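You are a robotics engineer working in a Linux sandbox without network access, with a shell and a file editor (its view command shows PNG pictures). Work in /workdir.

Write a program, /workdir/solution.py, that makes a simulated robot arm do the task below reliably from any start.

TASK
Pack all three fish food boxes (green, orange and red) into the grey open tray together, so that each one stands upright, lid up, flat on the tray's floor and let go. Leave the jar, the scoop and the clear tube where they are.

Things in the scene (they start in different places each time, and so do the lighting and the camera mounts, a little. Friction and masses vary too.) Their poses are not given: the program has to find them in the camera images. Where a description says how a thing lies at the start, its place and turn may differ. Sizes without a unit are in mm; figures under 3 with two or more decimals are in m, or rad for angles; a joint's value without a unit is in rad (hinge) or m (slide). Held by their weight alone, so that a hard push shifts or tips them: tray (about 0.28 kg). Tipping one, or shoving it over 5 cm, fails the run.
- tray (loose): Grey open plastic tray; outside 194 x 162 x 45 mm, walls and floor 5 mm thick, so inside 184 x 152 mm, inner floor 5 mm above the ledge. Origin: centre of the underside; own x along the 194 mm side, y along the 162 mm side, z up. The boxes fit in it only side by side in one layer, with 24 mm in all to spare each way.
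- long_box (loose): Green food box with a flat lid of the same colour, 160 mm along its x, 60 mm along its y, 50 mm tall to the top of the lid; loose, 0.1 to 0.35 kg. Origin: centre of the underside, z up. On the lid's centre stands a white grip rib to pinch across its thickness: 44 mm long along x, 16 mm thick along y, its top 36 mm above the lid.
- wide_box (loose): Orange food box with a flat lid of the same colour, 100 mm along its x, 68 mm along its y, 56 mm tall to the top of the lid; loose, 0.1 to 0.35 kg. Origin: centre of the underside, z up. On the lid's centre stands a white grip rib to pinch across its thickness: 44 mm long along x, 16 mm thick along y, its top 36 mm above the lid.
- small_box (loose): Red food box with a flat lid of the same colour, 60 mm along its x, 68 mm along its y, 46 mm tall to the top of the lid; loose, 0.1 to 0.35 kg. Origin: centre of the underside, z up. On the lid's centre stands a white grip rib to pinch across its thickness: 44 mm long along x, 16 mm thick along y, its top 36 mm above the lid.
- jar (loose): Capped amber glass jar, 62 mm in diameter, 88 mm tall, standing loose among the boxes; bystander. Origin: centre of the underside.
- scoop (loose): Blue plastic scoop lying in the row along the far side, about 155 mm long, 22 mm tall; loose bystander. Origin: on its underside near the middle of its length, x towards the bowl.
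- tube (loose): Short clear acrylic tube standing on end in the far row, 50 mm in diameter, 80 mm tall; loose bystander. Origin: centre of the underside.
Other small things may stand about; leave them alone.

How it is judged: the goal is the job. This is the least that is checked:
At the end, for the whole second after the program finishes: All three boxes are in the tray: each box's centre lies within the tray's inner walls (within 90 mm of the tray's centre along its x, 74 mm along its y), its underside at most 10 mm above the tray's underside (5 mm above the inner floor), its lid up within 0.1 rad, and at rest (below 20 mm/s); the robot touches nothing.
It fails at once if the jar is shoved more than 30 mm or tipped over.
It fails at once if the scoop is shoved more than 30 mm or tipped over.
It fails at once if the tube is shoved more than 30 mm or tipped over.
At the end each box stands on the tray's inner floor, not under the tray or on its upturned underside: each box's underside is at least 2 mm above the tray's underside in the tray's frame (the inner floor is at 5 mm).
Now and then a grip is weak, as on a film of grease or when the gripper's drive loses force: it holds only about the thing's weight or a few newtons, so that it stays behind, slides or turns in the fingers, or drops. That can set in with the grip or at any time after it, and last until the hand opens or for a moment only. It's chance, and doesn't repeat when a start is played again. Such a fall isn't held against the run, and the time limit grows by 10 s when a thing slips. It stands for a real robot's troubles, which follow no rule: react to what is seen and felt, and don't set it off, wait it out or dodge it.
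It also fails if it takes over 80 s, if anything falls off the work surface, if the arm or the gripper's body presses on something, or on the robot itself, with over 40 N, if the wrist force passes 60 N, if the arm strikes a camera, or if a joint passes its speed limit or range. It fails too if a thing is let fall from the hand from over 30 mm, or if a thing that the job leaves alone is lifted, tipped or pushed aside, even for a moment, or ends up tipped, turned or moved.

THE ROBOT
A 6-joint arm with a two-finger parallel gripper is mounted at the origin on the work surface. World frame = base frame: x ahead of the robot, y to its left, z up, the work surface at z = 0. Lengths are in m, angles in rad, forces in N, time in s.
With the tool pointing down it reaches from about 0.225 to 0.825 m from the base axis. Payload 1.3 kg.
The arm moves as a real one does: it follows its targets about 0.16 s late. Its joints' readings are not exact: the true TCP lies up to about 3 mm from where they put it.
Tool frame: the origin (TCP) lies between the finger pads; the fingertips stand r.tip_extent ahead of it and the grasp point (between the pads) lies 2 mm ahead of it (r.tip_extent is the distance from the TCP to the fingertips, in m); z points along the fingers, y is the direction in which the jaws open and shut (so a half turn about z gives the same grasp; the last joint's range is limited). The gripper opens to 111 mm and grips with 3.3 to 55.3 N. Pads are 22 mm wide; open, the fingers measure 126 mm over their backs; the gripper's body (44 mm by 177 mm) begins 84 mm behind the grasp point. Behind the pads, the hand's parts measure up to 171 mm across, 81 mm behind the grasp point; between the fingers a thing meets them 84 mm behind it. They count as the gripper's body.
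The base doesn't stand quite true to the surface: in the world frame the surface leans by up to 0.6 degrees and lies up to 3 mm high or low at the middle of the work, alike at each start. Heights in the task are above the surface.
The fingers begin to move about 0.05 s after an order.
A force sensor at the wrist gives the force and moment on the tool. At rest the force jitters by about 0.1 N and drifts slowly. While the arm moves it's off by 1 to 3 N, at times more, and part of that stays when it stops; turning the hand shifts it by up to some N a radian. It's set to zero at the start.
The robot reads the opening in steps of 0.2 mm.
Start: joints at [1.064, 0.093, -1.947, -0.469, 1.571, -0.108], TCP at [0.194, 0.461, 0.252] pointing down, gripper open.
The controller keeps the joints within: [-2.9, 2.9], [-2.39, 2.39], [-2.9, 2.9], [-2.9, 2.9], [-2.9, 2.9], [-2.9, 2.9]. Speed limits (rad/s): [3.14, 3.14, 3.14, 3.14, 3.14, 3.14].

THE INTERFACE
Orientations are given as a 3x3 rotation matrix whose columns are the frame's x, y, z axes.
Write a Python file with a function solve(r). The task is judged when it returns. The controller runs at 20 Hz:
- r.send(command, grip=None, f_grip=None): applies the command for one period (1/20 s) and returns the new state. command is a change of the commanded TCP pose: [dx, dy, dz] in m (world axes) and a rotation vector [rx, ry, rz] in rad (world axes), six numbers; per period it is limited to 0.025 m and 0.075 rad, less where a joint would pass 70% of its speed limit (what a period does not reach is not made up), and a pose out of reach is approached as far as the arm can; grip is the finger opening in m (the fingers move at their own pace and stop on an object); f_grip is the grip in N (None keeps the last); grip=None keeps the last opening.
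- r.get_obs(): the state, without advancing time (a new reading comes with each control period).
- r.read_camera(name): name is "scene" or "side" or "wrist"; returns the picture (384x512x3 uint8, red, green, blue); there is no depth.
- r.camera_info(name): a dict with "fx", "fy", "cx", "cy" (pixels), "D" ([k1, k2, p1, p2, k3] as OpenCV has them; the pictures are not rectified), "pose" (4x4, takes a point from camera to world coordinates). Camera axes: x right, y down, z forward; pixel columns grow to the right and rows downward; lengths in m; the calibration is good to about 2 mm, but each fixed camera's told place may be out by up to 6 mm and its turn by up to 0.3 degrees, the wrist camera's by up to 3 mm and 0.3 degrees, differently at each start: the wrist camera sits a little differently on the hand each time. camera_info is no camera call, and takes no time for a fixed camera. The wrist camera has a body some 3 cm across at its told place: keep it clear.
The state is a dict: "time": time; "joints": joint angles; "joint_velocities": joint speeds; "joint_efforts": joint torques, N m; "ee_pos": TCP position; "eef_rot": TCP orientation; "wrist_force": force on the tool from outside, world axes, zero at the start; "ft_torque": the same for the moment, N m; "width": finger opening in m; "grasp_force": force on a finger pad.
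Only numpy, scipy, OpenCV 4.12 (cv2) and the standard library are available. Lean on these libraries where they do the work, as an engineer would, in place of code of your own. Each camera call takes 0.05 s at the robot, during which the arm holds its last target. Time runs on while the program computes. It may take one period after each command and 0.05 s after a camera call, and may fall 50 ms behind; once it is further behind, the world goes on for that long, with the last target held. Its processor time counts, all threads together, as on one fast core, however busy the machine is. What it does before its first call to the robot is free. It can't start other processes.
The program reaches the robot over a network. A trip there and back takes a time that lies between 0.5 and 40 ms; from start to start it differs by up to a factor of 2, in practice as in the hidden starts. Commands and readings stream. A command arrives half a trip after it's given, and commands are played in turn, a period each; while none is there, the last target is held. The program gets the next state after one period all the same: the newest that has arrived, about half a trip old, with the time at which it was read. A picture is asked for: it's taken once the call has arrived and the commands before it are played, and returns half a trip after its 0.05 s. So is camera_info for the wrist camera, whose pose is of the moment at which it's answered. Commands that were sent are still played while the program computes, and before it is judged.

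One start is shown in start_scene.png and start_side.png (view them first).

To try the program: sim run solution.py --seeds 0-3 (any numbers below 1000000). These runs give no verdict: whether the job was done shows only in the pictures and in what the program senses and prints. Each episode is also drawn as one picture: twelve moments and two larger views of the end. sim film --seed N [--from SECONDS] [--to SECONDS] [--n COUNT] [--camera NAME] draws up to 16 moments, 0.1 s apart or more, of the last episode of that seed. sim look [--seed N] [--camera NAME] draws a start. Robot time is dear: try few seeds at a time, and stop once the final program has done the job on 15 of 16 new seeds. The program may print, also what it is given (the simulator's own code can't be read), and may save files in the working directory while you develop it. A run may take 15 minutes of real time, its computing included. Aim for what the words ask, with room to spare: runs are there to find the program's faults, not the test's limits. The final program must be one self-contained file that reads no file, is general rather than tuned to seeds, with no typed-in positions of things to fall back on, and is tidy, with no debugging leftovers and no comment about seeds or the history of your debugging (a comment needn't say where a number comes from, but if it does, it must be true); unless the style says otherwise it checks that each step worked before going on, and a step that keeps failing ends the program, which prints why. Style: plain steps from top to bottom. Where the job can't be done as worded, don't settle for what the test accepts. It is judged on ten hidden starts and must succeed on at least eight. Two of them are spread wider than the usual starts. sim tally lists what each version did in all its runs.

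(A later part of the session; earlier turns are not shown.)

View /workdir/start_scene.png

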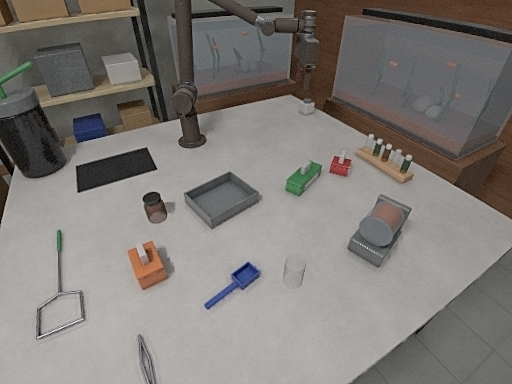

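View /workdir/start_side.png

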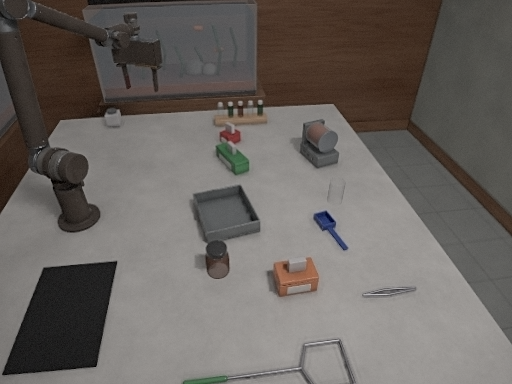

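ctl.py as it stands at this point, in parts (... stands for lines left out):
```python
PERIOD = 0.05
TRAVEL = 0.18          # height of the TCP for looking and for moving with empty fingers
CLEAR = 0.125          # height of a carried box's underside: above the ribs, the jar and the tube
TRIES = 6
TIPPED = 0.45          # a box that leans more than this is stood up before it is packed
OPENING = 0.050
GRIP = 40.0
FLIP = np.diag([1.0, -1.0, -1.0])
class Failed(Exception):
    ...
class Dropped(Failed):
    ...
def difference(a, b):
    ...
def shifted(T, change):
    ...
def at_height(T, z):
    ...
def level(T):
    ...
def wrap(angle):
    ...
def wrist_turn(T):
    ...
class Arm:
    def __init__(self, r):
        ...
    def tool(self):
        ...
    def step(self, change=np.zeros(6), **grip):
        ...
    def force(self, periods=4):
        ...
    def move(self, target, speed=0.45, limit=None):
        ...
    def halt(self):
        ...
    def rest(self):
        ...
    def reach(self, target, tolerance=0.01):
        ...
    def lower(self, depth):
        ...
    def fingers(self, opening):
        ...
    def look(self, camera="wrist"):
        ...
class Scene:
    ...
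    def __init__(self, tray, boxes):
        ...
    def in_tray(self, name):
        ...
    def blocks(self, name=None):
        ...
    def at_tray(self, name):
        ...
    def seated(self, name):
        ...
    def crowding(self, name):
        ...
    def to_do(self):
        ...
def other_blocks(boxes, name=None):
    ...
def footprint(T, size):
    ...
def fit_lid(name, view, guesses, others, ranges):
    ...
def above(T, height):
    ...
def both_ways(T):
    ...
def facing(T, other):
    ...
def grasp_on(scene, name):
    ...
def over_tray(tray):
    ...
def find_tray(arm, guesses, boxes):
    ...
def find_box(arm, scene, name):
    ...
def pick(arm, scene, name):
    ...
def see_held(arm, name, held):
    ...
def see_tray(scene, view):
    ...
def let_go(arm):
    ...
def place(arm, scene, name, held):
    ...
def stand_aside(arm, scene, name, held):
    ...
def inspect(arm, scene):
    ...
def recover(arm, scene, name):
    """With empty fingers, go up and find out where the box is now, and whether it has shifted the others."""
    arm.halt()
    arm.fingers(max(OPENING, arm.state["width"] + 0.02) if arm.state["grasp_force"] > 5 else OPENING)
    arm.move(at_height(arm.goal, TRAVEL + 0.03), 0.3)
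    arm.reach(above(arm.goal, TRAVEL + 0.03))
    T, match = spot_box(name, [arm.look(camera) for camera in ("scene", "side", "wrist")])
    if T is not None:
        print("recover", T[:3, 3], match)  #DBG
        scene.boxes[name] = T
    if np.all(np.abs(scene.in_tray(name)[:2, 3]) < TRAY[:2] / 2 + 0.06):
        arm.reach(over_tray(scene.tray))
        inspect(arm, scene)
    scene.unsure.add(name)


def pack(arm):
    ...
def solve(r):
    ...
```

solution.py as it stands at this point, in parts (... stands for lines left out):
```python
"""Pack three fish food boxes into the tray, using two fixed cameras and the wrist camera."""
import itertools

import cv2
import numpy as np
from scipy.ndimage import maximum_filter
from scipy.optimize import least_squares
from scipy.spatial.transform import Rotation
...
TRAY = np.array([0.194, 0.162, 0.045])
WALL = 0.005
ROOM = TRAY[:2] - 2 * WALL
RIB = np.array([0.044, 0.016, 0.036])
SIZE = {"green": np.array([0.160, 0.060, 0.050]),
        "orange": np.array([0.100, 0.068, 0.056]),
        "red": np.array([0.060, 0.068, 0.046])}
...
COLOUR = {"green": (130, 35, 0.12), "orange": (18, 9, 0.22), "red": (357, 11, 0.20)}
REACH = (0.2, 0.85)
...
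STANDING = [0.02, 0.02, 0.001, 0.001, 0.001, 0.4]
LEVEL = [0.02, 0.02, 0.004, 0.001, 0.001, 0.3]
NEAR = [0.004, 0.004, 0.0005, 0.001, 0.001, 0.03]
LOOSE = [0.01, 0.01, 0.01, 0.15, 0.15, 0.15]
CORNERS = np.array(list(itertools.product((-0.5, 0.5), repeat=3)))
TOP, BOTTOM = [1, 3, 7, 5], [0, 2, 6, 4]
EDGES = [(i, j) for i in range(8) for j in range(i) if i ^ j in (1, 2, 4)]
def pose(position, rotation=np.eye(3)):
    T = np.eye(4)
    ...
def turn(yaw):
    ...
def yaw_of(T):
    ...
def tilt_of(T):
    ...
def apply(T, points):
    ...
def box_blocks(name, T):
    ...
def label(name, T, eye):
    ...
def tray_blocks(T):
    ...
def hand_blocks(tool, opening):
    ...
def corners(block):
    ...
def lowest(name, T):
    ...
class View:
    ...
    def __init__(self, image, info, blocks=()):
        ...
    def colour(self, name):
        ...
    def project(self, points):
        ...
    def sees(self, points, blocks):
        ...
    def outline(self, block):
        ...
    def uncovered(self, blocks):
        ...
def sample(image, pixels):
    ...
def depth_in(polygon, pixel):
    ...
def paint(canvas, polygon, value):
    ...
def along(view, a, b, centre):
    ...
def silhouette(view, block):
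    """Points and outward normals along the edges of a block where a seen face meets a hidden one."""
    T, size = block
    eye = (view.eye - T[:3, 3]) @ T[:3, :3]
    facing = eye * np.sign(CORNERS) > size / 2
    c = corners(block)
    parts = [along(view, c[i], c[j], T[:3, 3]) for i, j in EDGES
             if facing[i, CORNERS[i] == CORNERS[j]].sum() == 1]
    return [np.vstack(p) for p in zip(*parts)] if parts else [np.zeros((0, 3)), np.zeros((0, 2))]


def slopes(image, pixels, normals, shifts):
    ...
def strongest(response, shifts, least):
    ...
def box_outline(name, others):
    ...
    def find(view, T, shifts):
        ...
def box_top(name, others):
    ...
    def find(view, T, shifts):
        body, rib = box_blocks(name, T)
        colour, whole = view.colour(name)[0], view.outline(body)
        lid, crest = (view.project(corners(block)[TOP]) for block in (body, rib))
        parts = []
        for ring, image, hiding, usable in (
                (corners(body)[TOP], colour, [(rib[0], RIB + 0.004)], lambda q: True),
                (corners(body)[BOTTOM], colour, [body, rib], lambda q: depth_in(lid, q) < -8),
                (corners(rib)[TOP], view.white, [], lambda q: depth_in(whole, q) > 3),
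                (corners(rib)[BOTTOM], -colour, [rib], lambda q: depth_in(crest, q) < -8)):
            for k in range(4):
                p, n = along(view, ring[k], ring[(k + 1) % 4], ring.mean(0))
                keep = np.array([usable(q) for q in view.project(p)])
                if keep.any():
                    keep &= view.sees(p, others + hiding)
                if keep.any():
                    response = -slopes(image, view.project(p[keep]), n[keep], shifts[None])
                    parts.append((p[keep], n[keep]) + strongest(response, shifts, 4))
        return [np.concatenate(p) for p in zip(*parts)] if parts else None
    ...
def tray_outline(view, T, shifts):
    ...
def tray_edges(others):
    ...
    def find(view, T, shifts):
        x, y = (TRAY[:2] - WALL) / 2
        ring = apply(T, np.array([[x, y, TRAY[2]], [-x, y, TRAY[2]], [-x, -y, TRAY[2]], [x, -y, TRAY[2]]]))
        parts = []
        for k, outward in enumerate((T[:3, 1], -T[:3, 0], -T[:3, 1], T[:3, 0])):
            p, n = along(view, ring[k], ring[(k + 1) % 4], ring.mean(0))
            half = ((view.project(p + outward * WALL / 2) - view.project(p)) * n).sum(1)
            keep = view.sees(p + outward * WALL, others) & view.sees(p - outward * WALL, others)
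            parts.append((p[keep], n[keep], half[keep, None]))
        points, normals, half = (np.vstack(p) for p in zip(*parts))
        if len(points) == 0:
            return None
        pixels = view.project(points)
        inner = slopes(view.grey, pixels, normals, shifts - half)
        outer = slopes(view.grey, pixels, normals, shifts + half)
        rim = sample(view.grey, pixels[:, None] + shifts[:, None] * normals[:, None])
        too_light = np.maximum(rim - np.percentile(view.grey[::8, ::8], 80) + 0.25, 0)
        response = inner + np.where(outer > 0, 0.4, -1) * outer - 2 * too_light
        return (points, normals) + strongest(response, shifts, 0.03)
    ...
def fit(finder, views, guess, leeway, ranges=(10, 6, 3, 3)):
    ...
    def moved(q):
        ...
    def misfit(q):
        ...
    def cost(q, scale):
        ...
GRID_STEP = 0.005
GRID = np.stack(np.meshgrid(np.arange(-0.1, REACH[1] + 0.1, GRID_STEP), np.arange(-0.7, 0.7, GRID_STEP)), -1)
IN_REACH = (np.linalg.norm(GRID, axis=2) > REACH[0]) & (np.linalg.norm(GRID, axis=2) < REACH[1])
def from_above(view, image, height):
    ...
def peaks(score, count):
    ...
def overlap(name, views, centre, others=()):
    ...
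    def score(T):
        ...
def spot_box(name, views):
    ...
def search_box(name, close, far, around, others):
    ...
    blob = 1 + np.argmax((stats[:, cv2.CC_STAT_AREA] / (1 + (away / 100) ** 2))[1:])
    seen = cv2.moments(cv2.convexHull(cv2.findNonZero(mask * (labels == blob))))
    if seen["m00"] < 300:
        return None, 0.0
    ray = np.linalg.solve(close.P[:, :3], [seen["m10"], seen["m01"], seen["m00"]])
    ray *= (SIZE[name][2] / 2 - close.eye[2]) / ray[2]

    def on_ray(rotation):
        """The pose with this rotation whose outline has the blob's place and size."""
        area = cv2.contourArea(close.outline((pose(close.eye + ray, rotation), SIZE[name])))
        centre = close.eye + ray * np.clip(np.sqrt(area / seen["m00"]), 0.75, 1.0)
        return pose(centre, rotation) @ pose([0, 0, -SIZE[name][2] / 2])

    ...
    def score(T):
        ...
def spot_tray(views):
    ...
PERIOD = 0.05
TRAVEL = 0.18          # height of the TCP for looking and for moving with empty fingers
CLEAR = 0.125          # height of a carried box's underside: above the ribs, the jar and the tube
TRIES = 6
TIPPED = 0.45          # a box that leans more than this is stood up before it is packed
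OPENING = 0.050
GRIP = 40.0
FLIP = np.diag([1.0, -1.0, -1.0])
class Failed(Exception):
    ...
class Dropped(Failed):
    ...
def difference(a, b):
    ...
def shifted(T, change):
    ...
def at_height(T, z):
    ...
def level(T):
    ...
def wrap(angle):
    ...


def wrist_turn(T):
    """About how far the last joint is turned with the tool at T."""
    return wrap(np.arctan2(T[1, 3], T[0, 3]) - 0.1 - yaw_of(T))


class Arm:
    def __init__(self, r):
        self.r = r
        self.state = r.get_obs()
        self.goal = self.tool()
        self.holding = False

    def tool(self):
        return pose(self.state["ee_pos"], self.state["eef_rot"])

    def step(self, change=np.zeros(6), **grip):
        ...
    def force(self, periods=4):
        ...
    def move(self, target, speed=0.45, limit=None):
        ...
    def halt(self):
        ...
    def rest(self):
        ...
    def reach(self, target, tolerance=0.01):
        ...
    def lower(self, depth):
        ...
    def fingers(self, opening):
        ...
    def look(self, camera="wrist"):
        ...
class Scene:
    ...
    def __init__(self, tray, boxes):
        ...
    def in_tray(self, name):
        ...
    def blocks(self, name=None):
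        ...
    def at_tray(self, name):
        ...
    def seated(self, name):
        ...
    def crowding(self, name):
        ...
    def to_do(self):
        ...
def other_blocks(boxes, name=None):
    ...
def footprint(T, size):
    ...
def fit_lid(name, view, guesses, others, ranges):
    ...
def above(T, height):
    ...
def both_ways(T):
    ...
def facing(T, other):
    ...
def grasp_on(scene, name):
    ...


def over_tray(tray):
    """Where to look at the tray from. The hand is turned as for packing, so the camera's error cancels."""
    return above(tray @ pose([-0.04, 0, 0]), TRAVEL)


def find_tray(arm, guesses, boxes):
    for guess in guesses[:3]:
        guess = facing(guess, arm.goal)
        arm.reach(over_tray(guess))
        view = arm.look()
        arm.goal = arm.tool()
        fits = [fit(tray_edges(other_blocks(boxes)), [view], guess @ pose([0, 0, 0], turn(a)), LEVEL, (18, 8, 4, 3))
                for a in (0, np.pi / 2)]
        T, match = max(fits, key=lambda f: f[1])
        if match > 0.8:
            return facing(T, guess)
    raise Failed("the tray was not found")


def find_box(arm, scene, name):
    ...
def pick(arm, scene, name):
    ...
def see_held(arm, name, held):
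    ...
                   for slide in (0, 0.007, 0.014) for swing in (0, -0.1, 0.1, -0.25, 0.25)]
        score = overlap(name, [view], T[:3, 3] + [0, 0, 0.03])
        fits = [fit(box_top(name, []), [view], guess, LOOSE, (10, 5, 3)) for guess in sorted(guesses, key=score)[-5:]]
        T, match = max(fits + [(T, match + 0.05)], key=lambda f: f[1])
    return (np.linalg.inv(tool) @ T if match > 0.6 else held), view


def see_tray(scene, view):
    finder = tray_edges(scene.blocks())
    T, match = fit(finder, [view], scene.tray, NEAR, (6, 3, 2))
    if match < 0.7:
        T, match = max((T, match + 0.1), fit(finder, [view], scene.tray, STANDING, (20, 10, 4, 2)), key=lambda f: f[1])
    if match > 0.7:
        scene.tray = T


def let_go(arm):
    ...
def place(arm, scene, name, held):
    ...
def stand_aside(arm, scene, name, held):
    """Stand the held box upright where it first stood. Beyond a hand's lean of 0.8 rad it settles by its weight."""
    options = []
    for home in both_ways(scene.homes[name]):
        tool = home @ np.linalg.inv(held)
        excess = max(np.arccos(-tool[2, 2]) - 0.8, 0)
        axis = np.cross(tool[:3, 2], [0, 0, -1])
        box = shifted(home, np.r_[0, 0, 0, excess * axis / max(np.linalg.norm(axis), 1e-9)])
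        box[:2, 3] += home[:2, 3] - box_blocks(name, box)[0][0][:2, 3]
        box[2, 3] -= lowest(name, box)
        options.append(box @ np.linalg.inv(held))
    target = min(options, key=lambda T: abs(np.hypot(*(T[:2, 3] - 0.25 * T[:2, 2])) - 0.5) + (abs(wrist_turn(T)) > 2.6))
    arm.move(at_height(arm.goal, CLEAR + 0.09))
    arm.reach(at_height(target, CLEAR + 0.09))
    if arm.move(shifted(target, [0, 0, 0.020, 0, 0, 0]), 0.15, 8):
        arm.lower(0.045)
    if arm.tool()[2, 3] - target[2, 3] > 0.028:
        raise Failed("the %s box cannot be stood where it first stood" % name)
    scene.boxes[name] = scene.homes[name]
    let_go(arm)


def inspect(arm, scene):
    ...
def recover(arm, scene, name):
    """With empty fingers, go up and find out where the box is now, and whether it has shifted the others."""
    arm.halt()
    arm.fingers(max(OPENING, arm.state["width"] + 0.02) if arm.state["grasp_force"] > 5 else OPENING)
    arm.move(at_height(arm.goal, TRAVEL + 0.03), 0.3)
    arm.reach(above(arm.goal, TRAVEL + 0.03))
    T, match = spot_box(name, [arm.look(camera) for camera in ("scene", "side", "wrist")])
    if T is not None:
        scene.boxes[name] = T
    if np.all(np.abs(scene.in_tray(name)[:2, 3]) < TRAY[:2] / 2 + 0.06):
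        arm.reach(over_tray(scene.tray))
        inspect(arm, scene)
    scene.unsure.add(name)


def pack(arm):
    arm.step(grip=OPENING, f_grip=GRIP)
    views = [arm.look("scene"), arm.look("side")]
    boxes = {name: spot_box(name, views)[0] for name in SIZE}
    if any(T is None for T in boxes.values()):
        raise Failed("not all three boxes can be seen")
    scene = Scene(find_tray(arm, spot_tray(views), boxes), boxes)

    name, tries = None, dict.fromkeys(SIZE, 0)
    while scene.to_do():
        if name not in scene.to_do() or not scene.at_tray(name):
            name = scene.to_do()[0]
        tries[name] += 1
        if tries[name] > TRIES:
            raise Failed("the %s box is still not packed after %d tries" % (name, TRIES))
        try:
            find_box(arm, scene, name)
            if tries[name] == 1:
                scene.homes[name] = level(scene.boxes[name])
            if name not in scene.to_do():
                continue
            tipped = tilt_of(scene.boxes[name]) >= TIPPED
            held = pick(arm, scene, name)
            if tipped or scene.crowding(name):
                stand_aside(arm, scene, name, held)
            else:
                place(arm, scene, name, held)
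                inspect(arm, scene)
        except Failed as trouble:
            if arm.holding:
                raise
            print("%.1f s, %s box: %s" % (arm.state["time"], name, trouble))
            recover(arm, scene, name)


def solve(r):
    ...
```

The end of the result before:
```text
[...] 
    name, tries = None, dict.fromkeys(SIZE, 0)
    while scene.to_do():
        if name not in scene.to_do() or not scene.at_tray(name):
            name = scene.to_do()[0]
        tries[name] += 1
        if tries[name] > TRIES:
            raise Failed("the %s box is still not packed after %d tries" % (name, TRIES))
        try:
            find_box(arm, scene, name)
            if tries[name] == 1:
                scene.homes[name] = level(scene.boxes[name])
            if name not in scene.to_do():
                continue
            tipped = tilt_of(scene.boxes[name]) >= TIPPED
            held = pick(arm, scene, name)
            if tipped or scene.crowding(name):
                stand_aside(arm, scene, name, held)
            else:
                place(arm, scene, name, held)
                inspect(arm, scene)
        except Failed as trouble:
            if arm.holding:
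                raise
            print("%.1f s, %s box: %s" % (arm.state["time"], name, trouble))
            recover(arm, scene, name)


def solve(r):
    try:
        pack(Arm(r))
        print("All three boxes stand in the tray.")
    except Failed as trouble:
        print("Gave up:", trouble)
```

```bash
cd /workdir; python3 - <<'E'
s=open('vis.py').read()
s=s.replace('''"""Pack three fish food boxes into the tray, using two fixed cameras and the wrist camera."""''','''"""Pack three fish food boxes into the tray.

1. Find the tray and the boxes roughly in the two fixed cameras.
2. Measure the tray with the wrist camera and lay out a slot for each box.
3. For each box: measure it from above, pinch its rib, carry it over its slot, measure box and tray in one
   picture, lower it until it stands, let go, and check the tray.
4. A box that slips is found again. If it has tipped over, it is stood up before it is packed.

Poses are 4x4 matrices in the world frame unless said otherwise. The steps are in pack(), at the end.
"""''')
s=s.replace("    facing = eye * np.sign","    in_sight = eye * np.sign").replace("if facing[i,","if in_sight[i,")
s=s.replace('''        def on_ray''','''        def on_ray''')
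s=s.replace('''        parts = []
        for ring, image, hiding, usable in (''','''        parts = []
        # The lower edges count only where they stand well apart from the upper ones in the picture.
        for ring, image, hiding, usable in (''')
open('vis.py','w').write(s)
s=open('ctl.py').read()
s=s.replace('''max(OPENING, arm.state["width"] + 0.02) if arm.state["grasp_force"] > 5 else OPENING''','''max(OPENING, arm.state["width"] + 0.01)''')
s=s.replace('''    T, match = spot_box(name, [arm.look(camera) for camera in ("scene", "side", "wrist")])''','''    T, _ = spot_box(name, [arm.look(camera) for camera in ("scene", "side", "wrist")])''').replace('T[:3, 3], match)  #DBG\n        scene.boxes','T[:3, 3], _)  #DBG\n        scene.boxes')
s=s.replace('''    target = min(options, key=lambda T: abs(np.hypot(*(T[:2, 3] - 0.25 * T[:2, 2])) - 0.5) + (abs(wrist_turn(T)) > 2.6))
''','''    # Lean the way that keeps the wrist nearest the middle of the arm's reach.
    target = min(options, key=lambda T: abs(np.hypot(*(T[:2, 3] - 0.25 * T[:2, 2])) - 0.5)
                 + (abs(wrist_turn(T)) > 2.6))
''')
s=s.replace('''def see_tray(scene, view):
''','''def see_tray(scene, view):
    """Update the tray's pose, seeking further if it has been shifted."""
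''').replace('''def find_tray(arm, guesses, boxes):
''','''def find_tray(arm, guesses, boxes):
    """Look from above at each place where the tray may be, until its rim is found."""
''').replace('''class Arm:
''','''class Arm:
    """The robot. goal is the commanded tool pose; while holding, every period checks that the box is still there."""

''')
s=s.replace('''def pack(arm):
    arm.step''','''def pack(arm):
    # Find the things.
    arm.step''').replace('''    name, tries = None''','''    # Pack box after box until all are seen to stand in the tray. One that fell at the tray is dealt with first.
    name, tries = None''')
open('ctl.py','w').write(s)
E
cat vis.py ctl.py | grep -v '#DBG' > solution.py; awk 'length>120' solution.py; python3 -m pyflakes solution.py 2>&1 | head; sed -n 345,560p solution.py; sim run solution.py --seeds 100-107 | grep -v drawn
```

```text
    patches = []
    for view in views:
        mask = view.colour(name)[1]
        free = view.uncovered(view.blocks) & (mask | view.uncovered(others))
        window = view.outline((pose(centre), np.full(3, SIZE[name].max() + 0.03)))
        x0, y0 = np.clip(window.min(0), 0, mask.shape[::-1]).astype(int)
        x1, y1 = np.clip(window.max(0), 0, mask.shape[::-1]).astype(int)
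        if x1 > x0 and y1 > y0:
            patches.append((view, np.array([x0, y0]), (mask & free)[y0:y1, x0:x1], free[y0:y1, x0:x1]))

    def score(T):
        body, rib = box_blocks(name, T)
        total = 0.0
        for view, origin, mask, free in patches:
            drawn = np.zeros_like(mask)
            paint(drawn, view.outline(body) - origin, 1)
            if (view.eye - T[:3, 3]) @ T[:3, 2] > SIZE[name][2]:
                paint(drawn, view.outline(rib) - origin, 0)
            ring = label(name, T, view.eye)
            if ring is not None:
                paint(drawn, view.project(ring) - origin, 0)
            drawn &= free
            total += cv2.countNonZero(drawn & mask) / max(cv2.countNonZero(drawn | mask), 1)
        return total / len(views)
    return score


def spot_box(name, views):
    """Rough pose of a box that stands on the surface, and how well it matches."""
    height = SIZE[name][2]
    votes = 1.0
    for view in views:
        vote = from_above(view, np.float32(view.colour(name)[1]), height / 2)
        hidden = 1 - from_above(view, np.float32(view.uncovered(view.blocks)), height / 2)
        votes = votes * cv2.GaussianBlur(np.maximum(vote, 0.2 * hidden) + 0.05, (0, 0), 4)
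    best = (None, 0.0)
    for cell in peaks(votes, 3):
        near = np.linalg.norm(GRID - GRID[cell], axis=2) < SIZE[name].max() * 0.9
        centre = GRID[near & (votes > 0.3 * votes[cell])].mean(0)
        score = overlap(name, views, [*centre, height / 2])
        guess = max((pose([*centre, 0], turn(a)) for a in np.arange(0, np.pi, np.pi / 12)), key=score)
        if score(guess) <= 0.6 * best[1]:
            continue
        for a in (0, np.pi / 2):
            T, _ = fit(box_outline(name, []), views, guess @ pose([0, 0, 0], turn(a)), STANDING, (8, 5, 3))
            best = max(best, (T, score(T)), key=lambda b: b[1])
    return best


def search_box(name, close, far, around, others):
    """Pose of a box that may lie any way round, from its colour's blob in the close view, and how well it matches."""
    mask = cv2.morphologyEx(close.colour(name)[1] & close.uncovered(close.blocks), cv2.MORPH_OPEN, np.ones((3, 3)))
    count, labels, stats, centres = cv2.connectedComponentsWithStats(cv2.dilate(mask, np.ones((9, 9))))
    if count < 2:
        return None, 0.0
    away = np.linalg.norm(centres - close.project(around), axis=1)
    blob = 1 + np.argmax((stats[:, cv2.CC_STAT_AREA] / (1 + (away / 100) ** 2))[1:])
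    seen = cv2.moments(cv2.convexHull(cv2.findNonZero(mask * (labels == blob))))
    if seen["m00"] < 300:
        return None, 0.0
    ray = np.linalg.solve(close.P[:, :3], [seen["m10"], seen["m01"], seen["m00"]])
    ray *= (SIZE[name][2] / 2 - close.eye[2]) / ray[2]

    def on_ray(rotation):
        """The pose with this rotation whose outline has the blob's place and size."""
        area = cv2.contourArea(close.outline((pose(close.eye + ray, rotation), SIZE[name])))
        centre = close.eye + ray * np.clip(np.sqrt(area / seen["m00"]), 0.75, 1.0)
        return pose(centre, rotation) @ pose([0, 0, -SIZE[name][2] / 2])

    step = np.pi / 10
    angles = [(heading, tilt, spin - heading) for tilt in np.arange(7) * step
              for heading in np.linspace(0, 2 * np.pi, int(20 * np.sin(tilt)) + 1, endpoint=False)
              for spin in np.arange(10) * step]
    near, distant = overlap(name, [close], close.eye + ray), overlap(name, far, close.eye + ray, others)

    def score(T):
        return near(T) + 0.6 * distant(T)

    guesses = sorted(map(on_ray, Rotation.from_euler("ZYZ", angles).as_matrix()), key=near)[-80:]
    fits = [fit(box_outline(name, []), [close], T, LOOSE, (10, 5, 3))[0] for T in sorted(guesses, key=score)[-14:]]
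    T, match = fit(box_outline(name, []), [close], max(fits, key=score), LOOSE, (4, 3))
    # One view tells the distance poorly, but the box cannot reach below the surface.
    T[:3, 3] += ray / ray[2] * max(0.002 - lowest(name, T), 0)
    return T, match


def spot_tray(views):
    """Rough poses that the tray may have, the best first. It is a colourless block, darker than the surface."""
    darkness = []
    for view in views:
        surface = np.median(from_above(view, view.grey, 0)[IN_REACH])
        dark = np.clip((surface - view.grey) / 0.4, 0, 1) * (view.chroma < 20)
        darkness.append(from_above(view, np.float32(dark), TRAY[2] / 2))
    dark = np.minimum(*darkness)
    offsets = np.stack(np.meshgrid(*[np.arange(-32, 33) * GRID_STEP] * 2), -1)
    yaws = np.arange(0, np.pi, np.pi / 12)
    scores = []
    for yaw in yaws:
        outside = (np.abs(offsets @ turn(yaw)[:2, :2]) - TRAY[:2] / 2).max(2)
        band, ring = (outside < 0) & (outside > -0.03), (outside > 0.005) & (outside < 0.03)
        scores.append(cv2.filter2D(dark, -1, np.float32(band / band.sum() - ring / ring.sum())))
    guesses = [pose([*GRID[cell], 0], turn(yaws[np.argmax(scores, axis=0)[cell]] + a))
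               for cell in peaks(np.max(scores, axis=0), 4) for a in (0, np.pi / 2)]
    found = [fit(tray_outline, views, guess, STANDING, (10, 5))[0] for guess in guesses]
    return sorted(found, key=lambda T: -sum(fit(tray_outline, [v], T, NEAR, (3,))[1] for v in views))


# ---------------------------------------------------------------- the arm

PERIOD = 0.05
TRAVEL = 0.18          # height of the TCP for looking and for moving with empty fingers
CLEAR = 0.125          # height of a carried box's underside: above the ribs, the jar and the tube
TRIES = 6
TIPPED = 0.45          # a box that leans more than this is stood up before it is packed
OPENING = 0.050
GRIP = 40.0
FLIP = np.diag([1.0, -1.0, -1.0])


class Failed(Exception):
    """A step did not work."""


class Dropped(Failed):
    """The box left the fingers."""


def difference(a, b):
    """The command that takes pose a to pose b."""
    return np.r_[b[:3, 3] - a[:3, 3], Rotation.from_matrix(b[:3, :3] @ a[:3, :3].T).as_rotvec()]


def shifted(T, change):
    return pose(T[:3, 3] + change[:3], Rotation.from_rotvec(change[3:]).as_matrix() @ T[:3, :3])


def at_height(T, z):
    return pose([T[0, 3], T[1, 3], z], T[:3, :3])


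def level(T):
    return pose(T[:3, 3], turn(yaw_of(T)))


def wrap(angle):
    return (angle + np.pi) % (2 * np.pi) - np.pi


def wrist_turn(T):
    """About how far the last joint is turned with the tool at T."""
    return wrap(np.arctan2(T[1, 3], T[0, 3]) - 0.1 - yaw_of(T))


class Arm:
    """The robot. goal is the commanded tool pose; while holding, every period checks that the box is still there."""

    def __init__(self, r):
        self.r = r
        self.state = r.get_obs()
        self.goal = self.tool()
        self.holding = False

    def tool(self):
        return pose(self.state["ee_pos"], self.state["eef_rot"])

    def step(self, change=np.zeros(6), **grip):
        self.state = self.r.send(change, **grip)
        self.goal = shifted(self.goal, change)
        if self.holding and self.state["width"] < RIB[1] / 2:
            self.holding = False
            raise Dropped("it slipped out of the fingers")

    def force(self, periods=4):
        readings = []
        for _ in range(periods):
            self.step()
            readings.append(self.state["wrist_force"])
        return np.mean(readings, axis=0)

    def move(self, target, speed=0.45, limit=None):
        """Move smoothly in a straight line. Stops and returns False if the wrist force changes by limit."""
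        change = difference(self.goal, target)
        spin = wrap(yaw_of(target) - yaw_of(self.goal))
        if abs(spin) > 1:
            mid = np.arctan2(target[1, 3], target[0, 3]) - np.arctan2(self.goal[1, 3], self.goal[0, 3])
            spin = mid - (wrist_turn(target) - wrist_turn(self.goal))
        lean = difference(shifted(self.goal, [0, 0, 0, 0, 0, spin]), target)[3:]
        distance, angle = np.linalg.norm(change[:3]), abs(spin) + np.linalg.norm(lean)
        seconds = max(1.5 * distance / speed, 1.5 * angle / 1.4, np.sqrt(6 * distance / 1.6), np.sqrt(angle), 0.15)
        start, rest = self.goal, self.state["wrist_force"]
        for s in np.linspace(0, 1, int(seconds / PERIOD) + 2)[1:]:
            s = s * s * (3 - 2 * s)
            there = shifted(shifted(start, np.r_[s * change[:3], 0, 0, s * spin]), np.r_[0, 0, 0, s * lean])
            self.step(difference(self.goal, there))
            if limit and np.linalg.norm(self.state["wrist_force"] - rest) > limit:
                self.halt()
                return False
        return True

    def halt(self):
        """Take the target back to where the arm is."""
        change = difference(self.goal, self.tool())
        for _ in range(2):
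            self.step(np.r_[change[:3] / 2, 0, 0, 0])

    def rest(self):
        for k in range(14):
            self.step()
            if k > 2 and np.abs(self.state["joint_velocities"]).max() < 0.025:
                break

    def reach(self, target, tolerance=0.01):
        """Move, then correct until the joints' readings put the tool at the target."""
        for _ in range(3):
            self.move(target)
            self.rest()
seed 100: ran (42.49 s, 0.92 s of it while the program computed)
  peaks (forces smoothed over 0.04 s; joint_speed as a share of its limit): {'wrist_N': 4.75, 'joint_speed': 0.57}
  printed:
    All three boxes stand in the tray.
seed 101: ran (41.11 s, 0.87 s of it while the program computed)
  peaks (forces smoothed over 0.04 s; joint_speed as a share of its limit): {'wrist_N': 6.37, 'joint_speed': 0.38}
  printed:
    All three boxes stand in the tray.
seed 102: ran (41.85 s, 1.05 s of it while the program computed)
  peaks (forces smoothed over 0.04 s; joint_speed as a share of its limit): {'wrist_N': 9.04, 'joint_speed': 0.55}
  printed:
    All three boxes stand in the tray.
seed 103: ran (40.03 s, 0.95 s of it while the program computed)
  peaks (forces smoothed over 0.04 s; joint_speed as a share of its limit): {'wrist_N': 7.63, 'joint_speed': 0.34}
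  printed:
    All three boxes stand in the tray.
seed 104: ran (40.32 s, 0.68 s of it while the program computed)
  peaks (forces smoothed over 0.04 s; joint_speed as a share of its limit): {'wrist_N': 4.88, 'joint_speed': 0.53}
  printed:
    All three boxes stand in the tray.
seed 105: ran (42.32 s, 0.88 s of it while the program computed)
  peaks (forces smoothed over 0.04 s; joint_speed as a share of its limit): {'wrist_N': 3.97, 'joint_speed': 0.58}
  printed:
    All three boxes stand in the tray.
seed 106: ran (42.13 s, 1.16 s of it while the program computed)
  peaks (forces smoothed over 0.04 s; joint_speed as a share of its limit): {'wrist_N': 4.69, 'joint_speed': 0.59}
  printed:
    All three boxes stand in the tray.
seed 107: ran (39.65 s, 0.92 s of it while the program computed)
  peaks (forces smoothed over 0.04 s; joint_speed as a share of its limit): {'wrist_N': 3.79, 'joint_speed': 0.64}
  printed:
    All three boxes stand in the tray.
8 run
```

```bash
cd /workdir; sim run solution.py --seeds 108-115 | grep -v drawn; python3 - <<'E'
import cv2,glob,os,numpy as np
t=[]
for s in range(100,116):
    im=cv2.imread(max(glob.glob(f'pics/film_*_{s}.png'),key=os.path.getmtime))
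    a=cv2.resize(im[:225,:300],(300,225)); b=im[450:675,900:1200]; w=cv2.resize(im[700:1000,150:450],(225,225))
    t.append(cv2.putText(np.hstack([a,b,w]),str(s),(5,215),0,.7,(0,255,255),2))
cv2.imwrite('m.png',np.vstack([np.hstack(t[i:i+2]) for i in range(0,16,2)]))
E
sim tally
```

View /workdir/m.png

```text
seed 108: ran (45.44 s, 0.81 s of it while the program computed)
  peaks (forces smoothed over 0.04 s; joint_speed as a share of its limit): {'wrist_N': 9.11, 'joint_speed': 0.4}
  printed:
    All three boxes stand in the tray.
seed 109: ran (39.05 s, 1.17 s of it while the program computed)
  peaks (forces smoothed over 0.04 s; joint_speed as a share of its limit): {'wrist_N': 5.59, 'joint_speed': 0.36}
  printed:
    All three boxes stand in the tray.
seed 110: ran (38.52 s, 0.78 s of it while the program computed)
  peaks (forces smoothed over 0.04 s; joint_speed as a share of its limit): {'wrist_N': 5.79, 'joint_speed': 0.39}
  printed:
    All three boxes stand in the tray.
seed 111: ran (39.53 s, 1.13 s of it while the program computed)
  peaks (forces smoothed over 0.04 s; joint_speed as a share of its limit): {'wrist_N': 6.79, 'joint_speed': 0.27}
  printed:
    All three boxes stand in the tray.
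seed 112: ran (40.87 s, 1.09 s of it while the program computed)
  peaks (forces smoothed over 0.04 s; joint_speed as a share of its limit): {'wrist_N': 7.28, 'joint_speed': 0.37}
  printed:
    All three boxes stand in the tray.
seed 113: ran (38.38 s, 0.77 s of it while the program computed)
  peaks (forces smoothed over 0.04 s; joint_speed as a share of its limit): {'wrist_N': 9.57, 'joint_speed': 0.33}
  printed:
    All three boxes stand in the tray.
seed 114: ran (48.04 s, 1.05 s of it while the program computed)
  peaks (forces smoothed over 0.04 s; joint_speed as a share of its limit): {'wrist_N': 9.49, 'joint_speed': 0.45}
  printed:
    8.0 s, green box: it slipped out of the fingers
    All three boxes stand in the tray.
seed 115: ran (40.12 s, 0.67 s of it while the program computed)
  peaks (forces smoothed over 0.04 s; joint_speed as a share of its limit): {'wrist_N': 6.7, 'joint_speed': 0.6}
  printed:
    All three boxes stand in the tray.
8 run
version 1, probe.py: 2 runs, on seeds 0-1; peak wrist force 3 N, highest fall 0 mm, largest shift of a thing to be left alone 0 mm
version 2, snap.py: 24 runs, on seeds 0-23; peak wrist force 0 N, highest fall 0 mm, largest shift of a thing to be left alone 0 mm
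version 3, dev.py: 2 runs, on seeds 0-1; peak wrist force 7 N, highest fall 1 mm, largest shift of a thing to be left alone 0 mm
version 4, dev.py: 4 runs, on seeds 0-3; peak wrist force 1 N, highest fall 0 mm, largest shift of a thing to be left alone 0 mm
version 5, dev.py: 4 runs, on seeds 0-3; peak wrist force 13 N, highest fall 0 mm, largest shift of a thing to be left alone 0 mm
version 6, dev.py: 8 runs, on seeds 4-11; peak wrist force 10 N, highest fall 0 mm, largest shift of a thing to be left alone 0 mm
version 7, dev.py: 4 runs, on seeds 12-15; peak wrist force 6 N, highest fall 9 mm, largest shift of a thing to be left alone 0 mm
version 8, dev.py: 2 runs, on seeds 14-15; peak wrist force 29 N, highest fall 5 mm, largest shift of a thing to be left alone 0 mm
version 9, dev.py: 4 runs, on seeds 16-19; peak wrist force 26 N, highest fall 4 mm, largest shift of a thing to be left alone 0 mm
version 10, solution.py as it stands: 16 runs, on seeds 100-115; peak wrist force 10 N, highest fall 1 mm, largest shift of a thing to be left alone 0 mm
```

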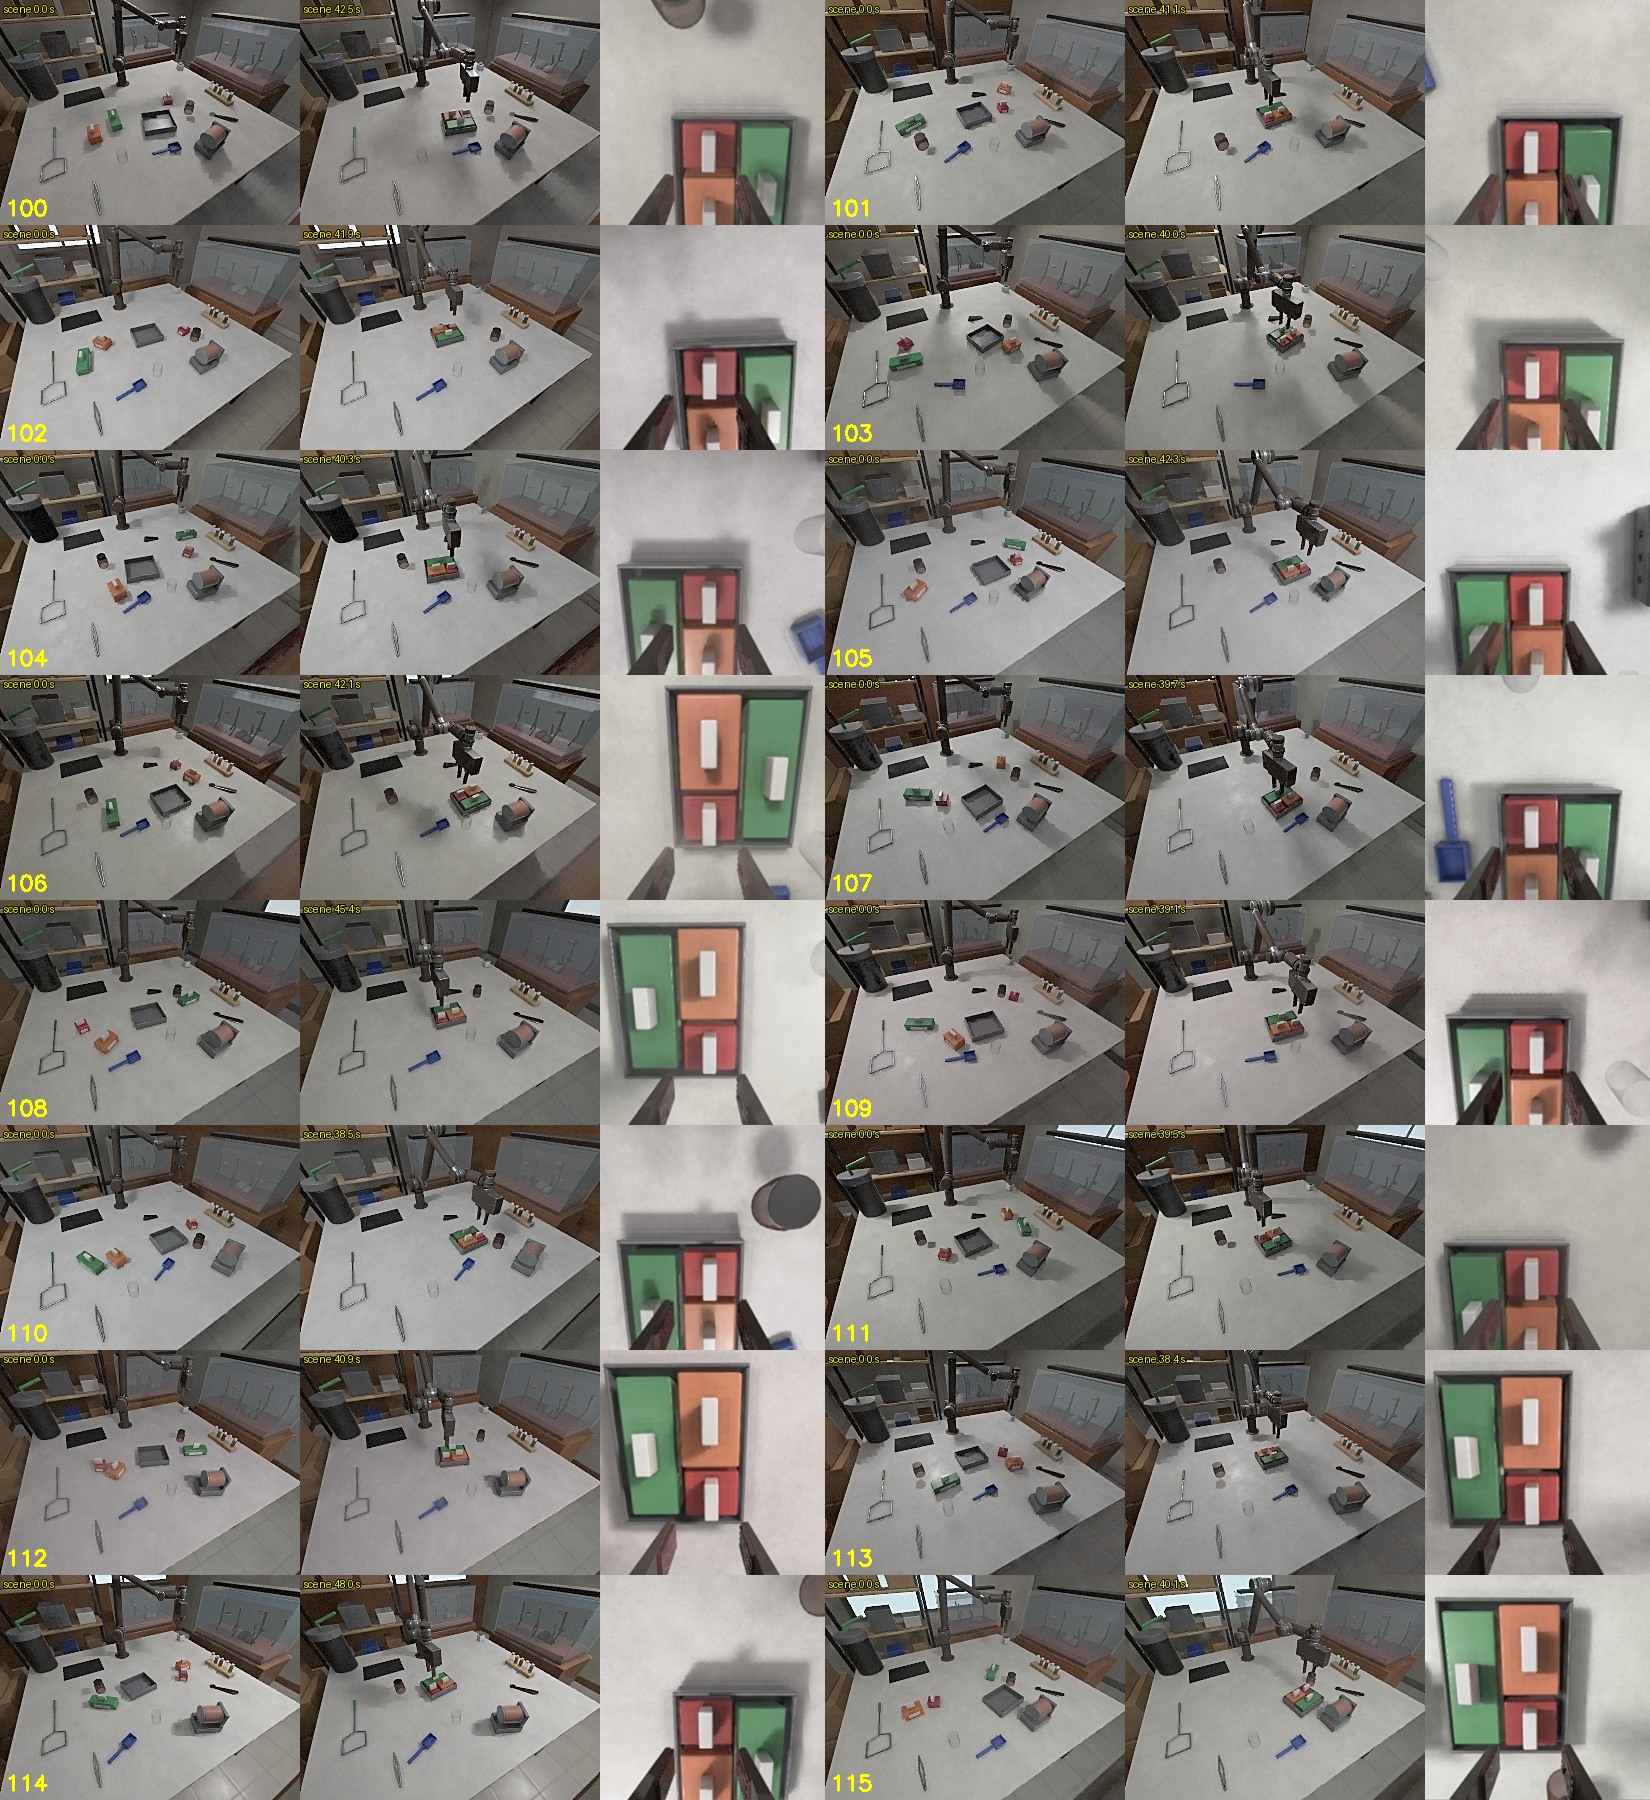

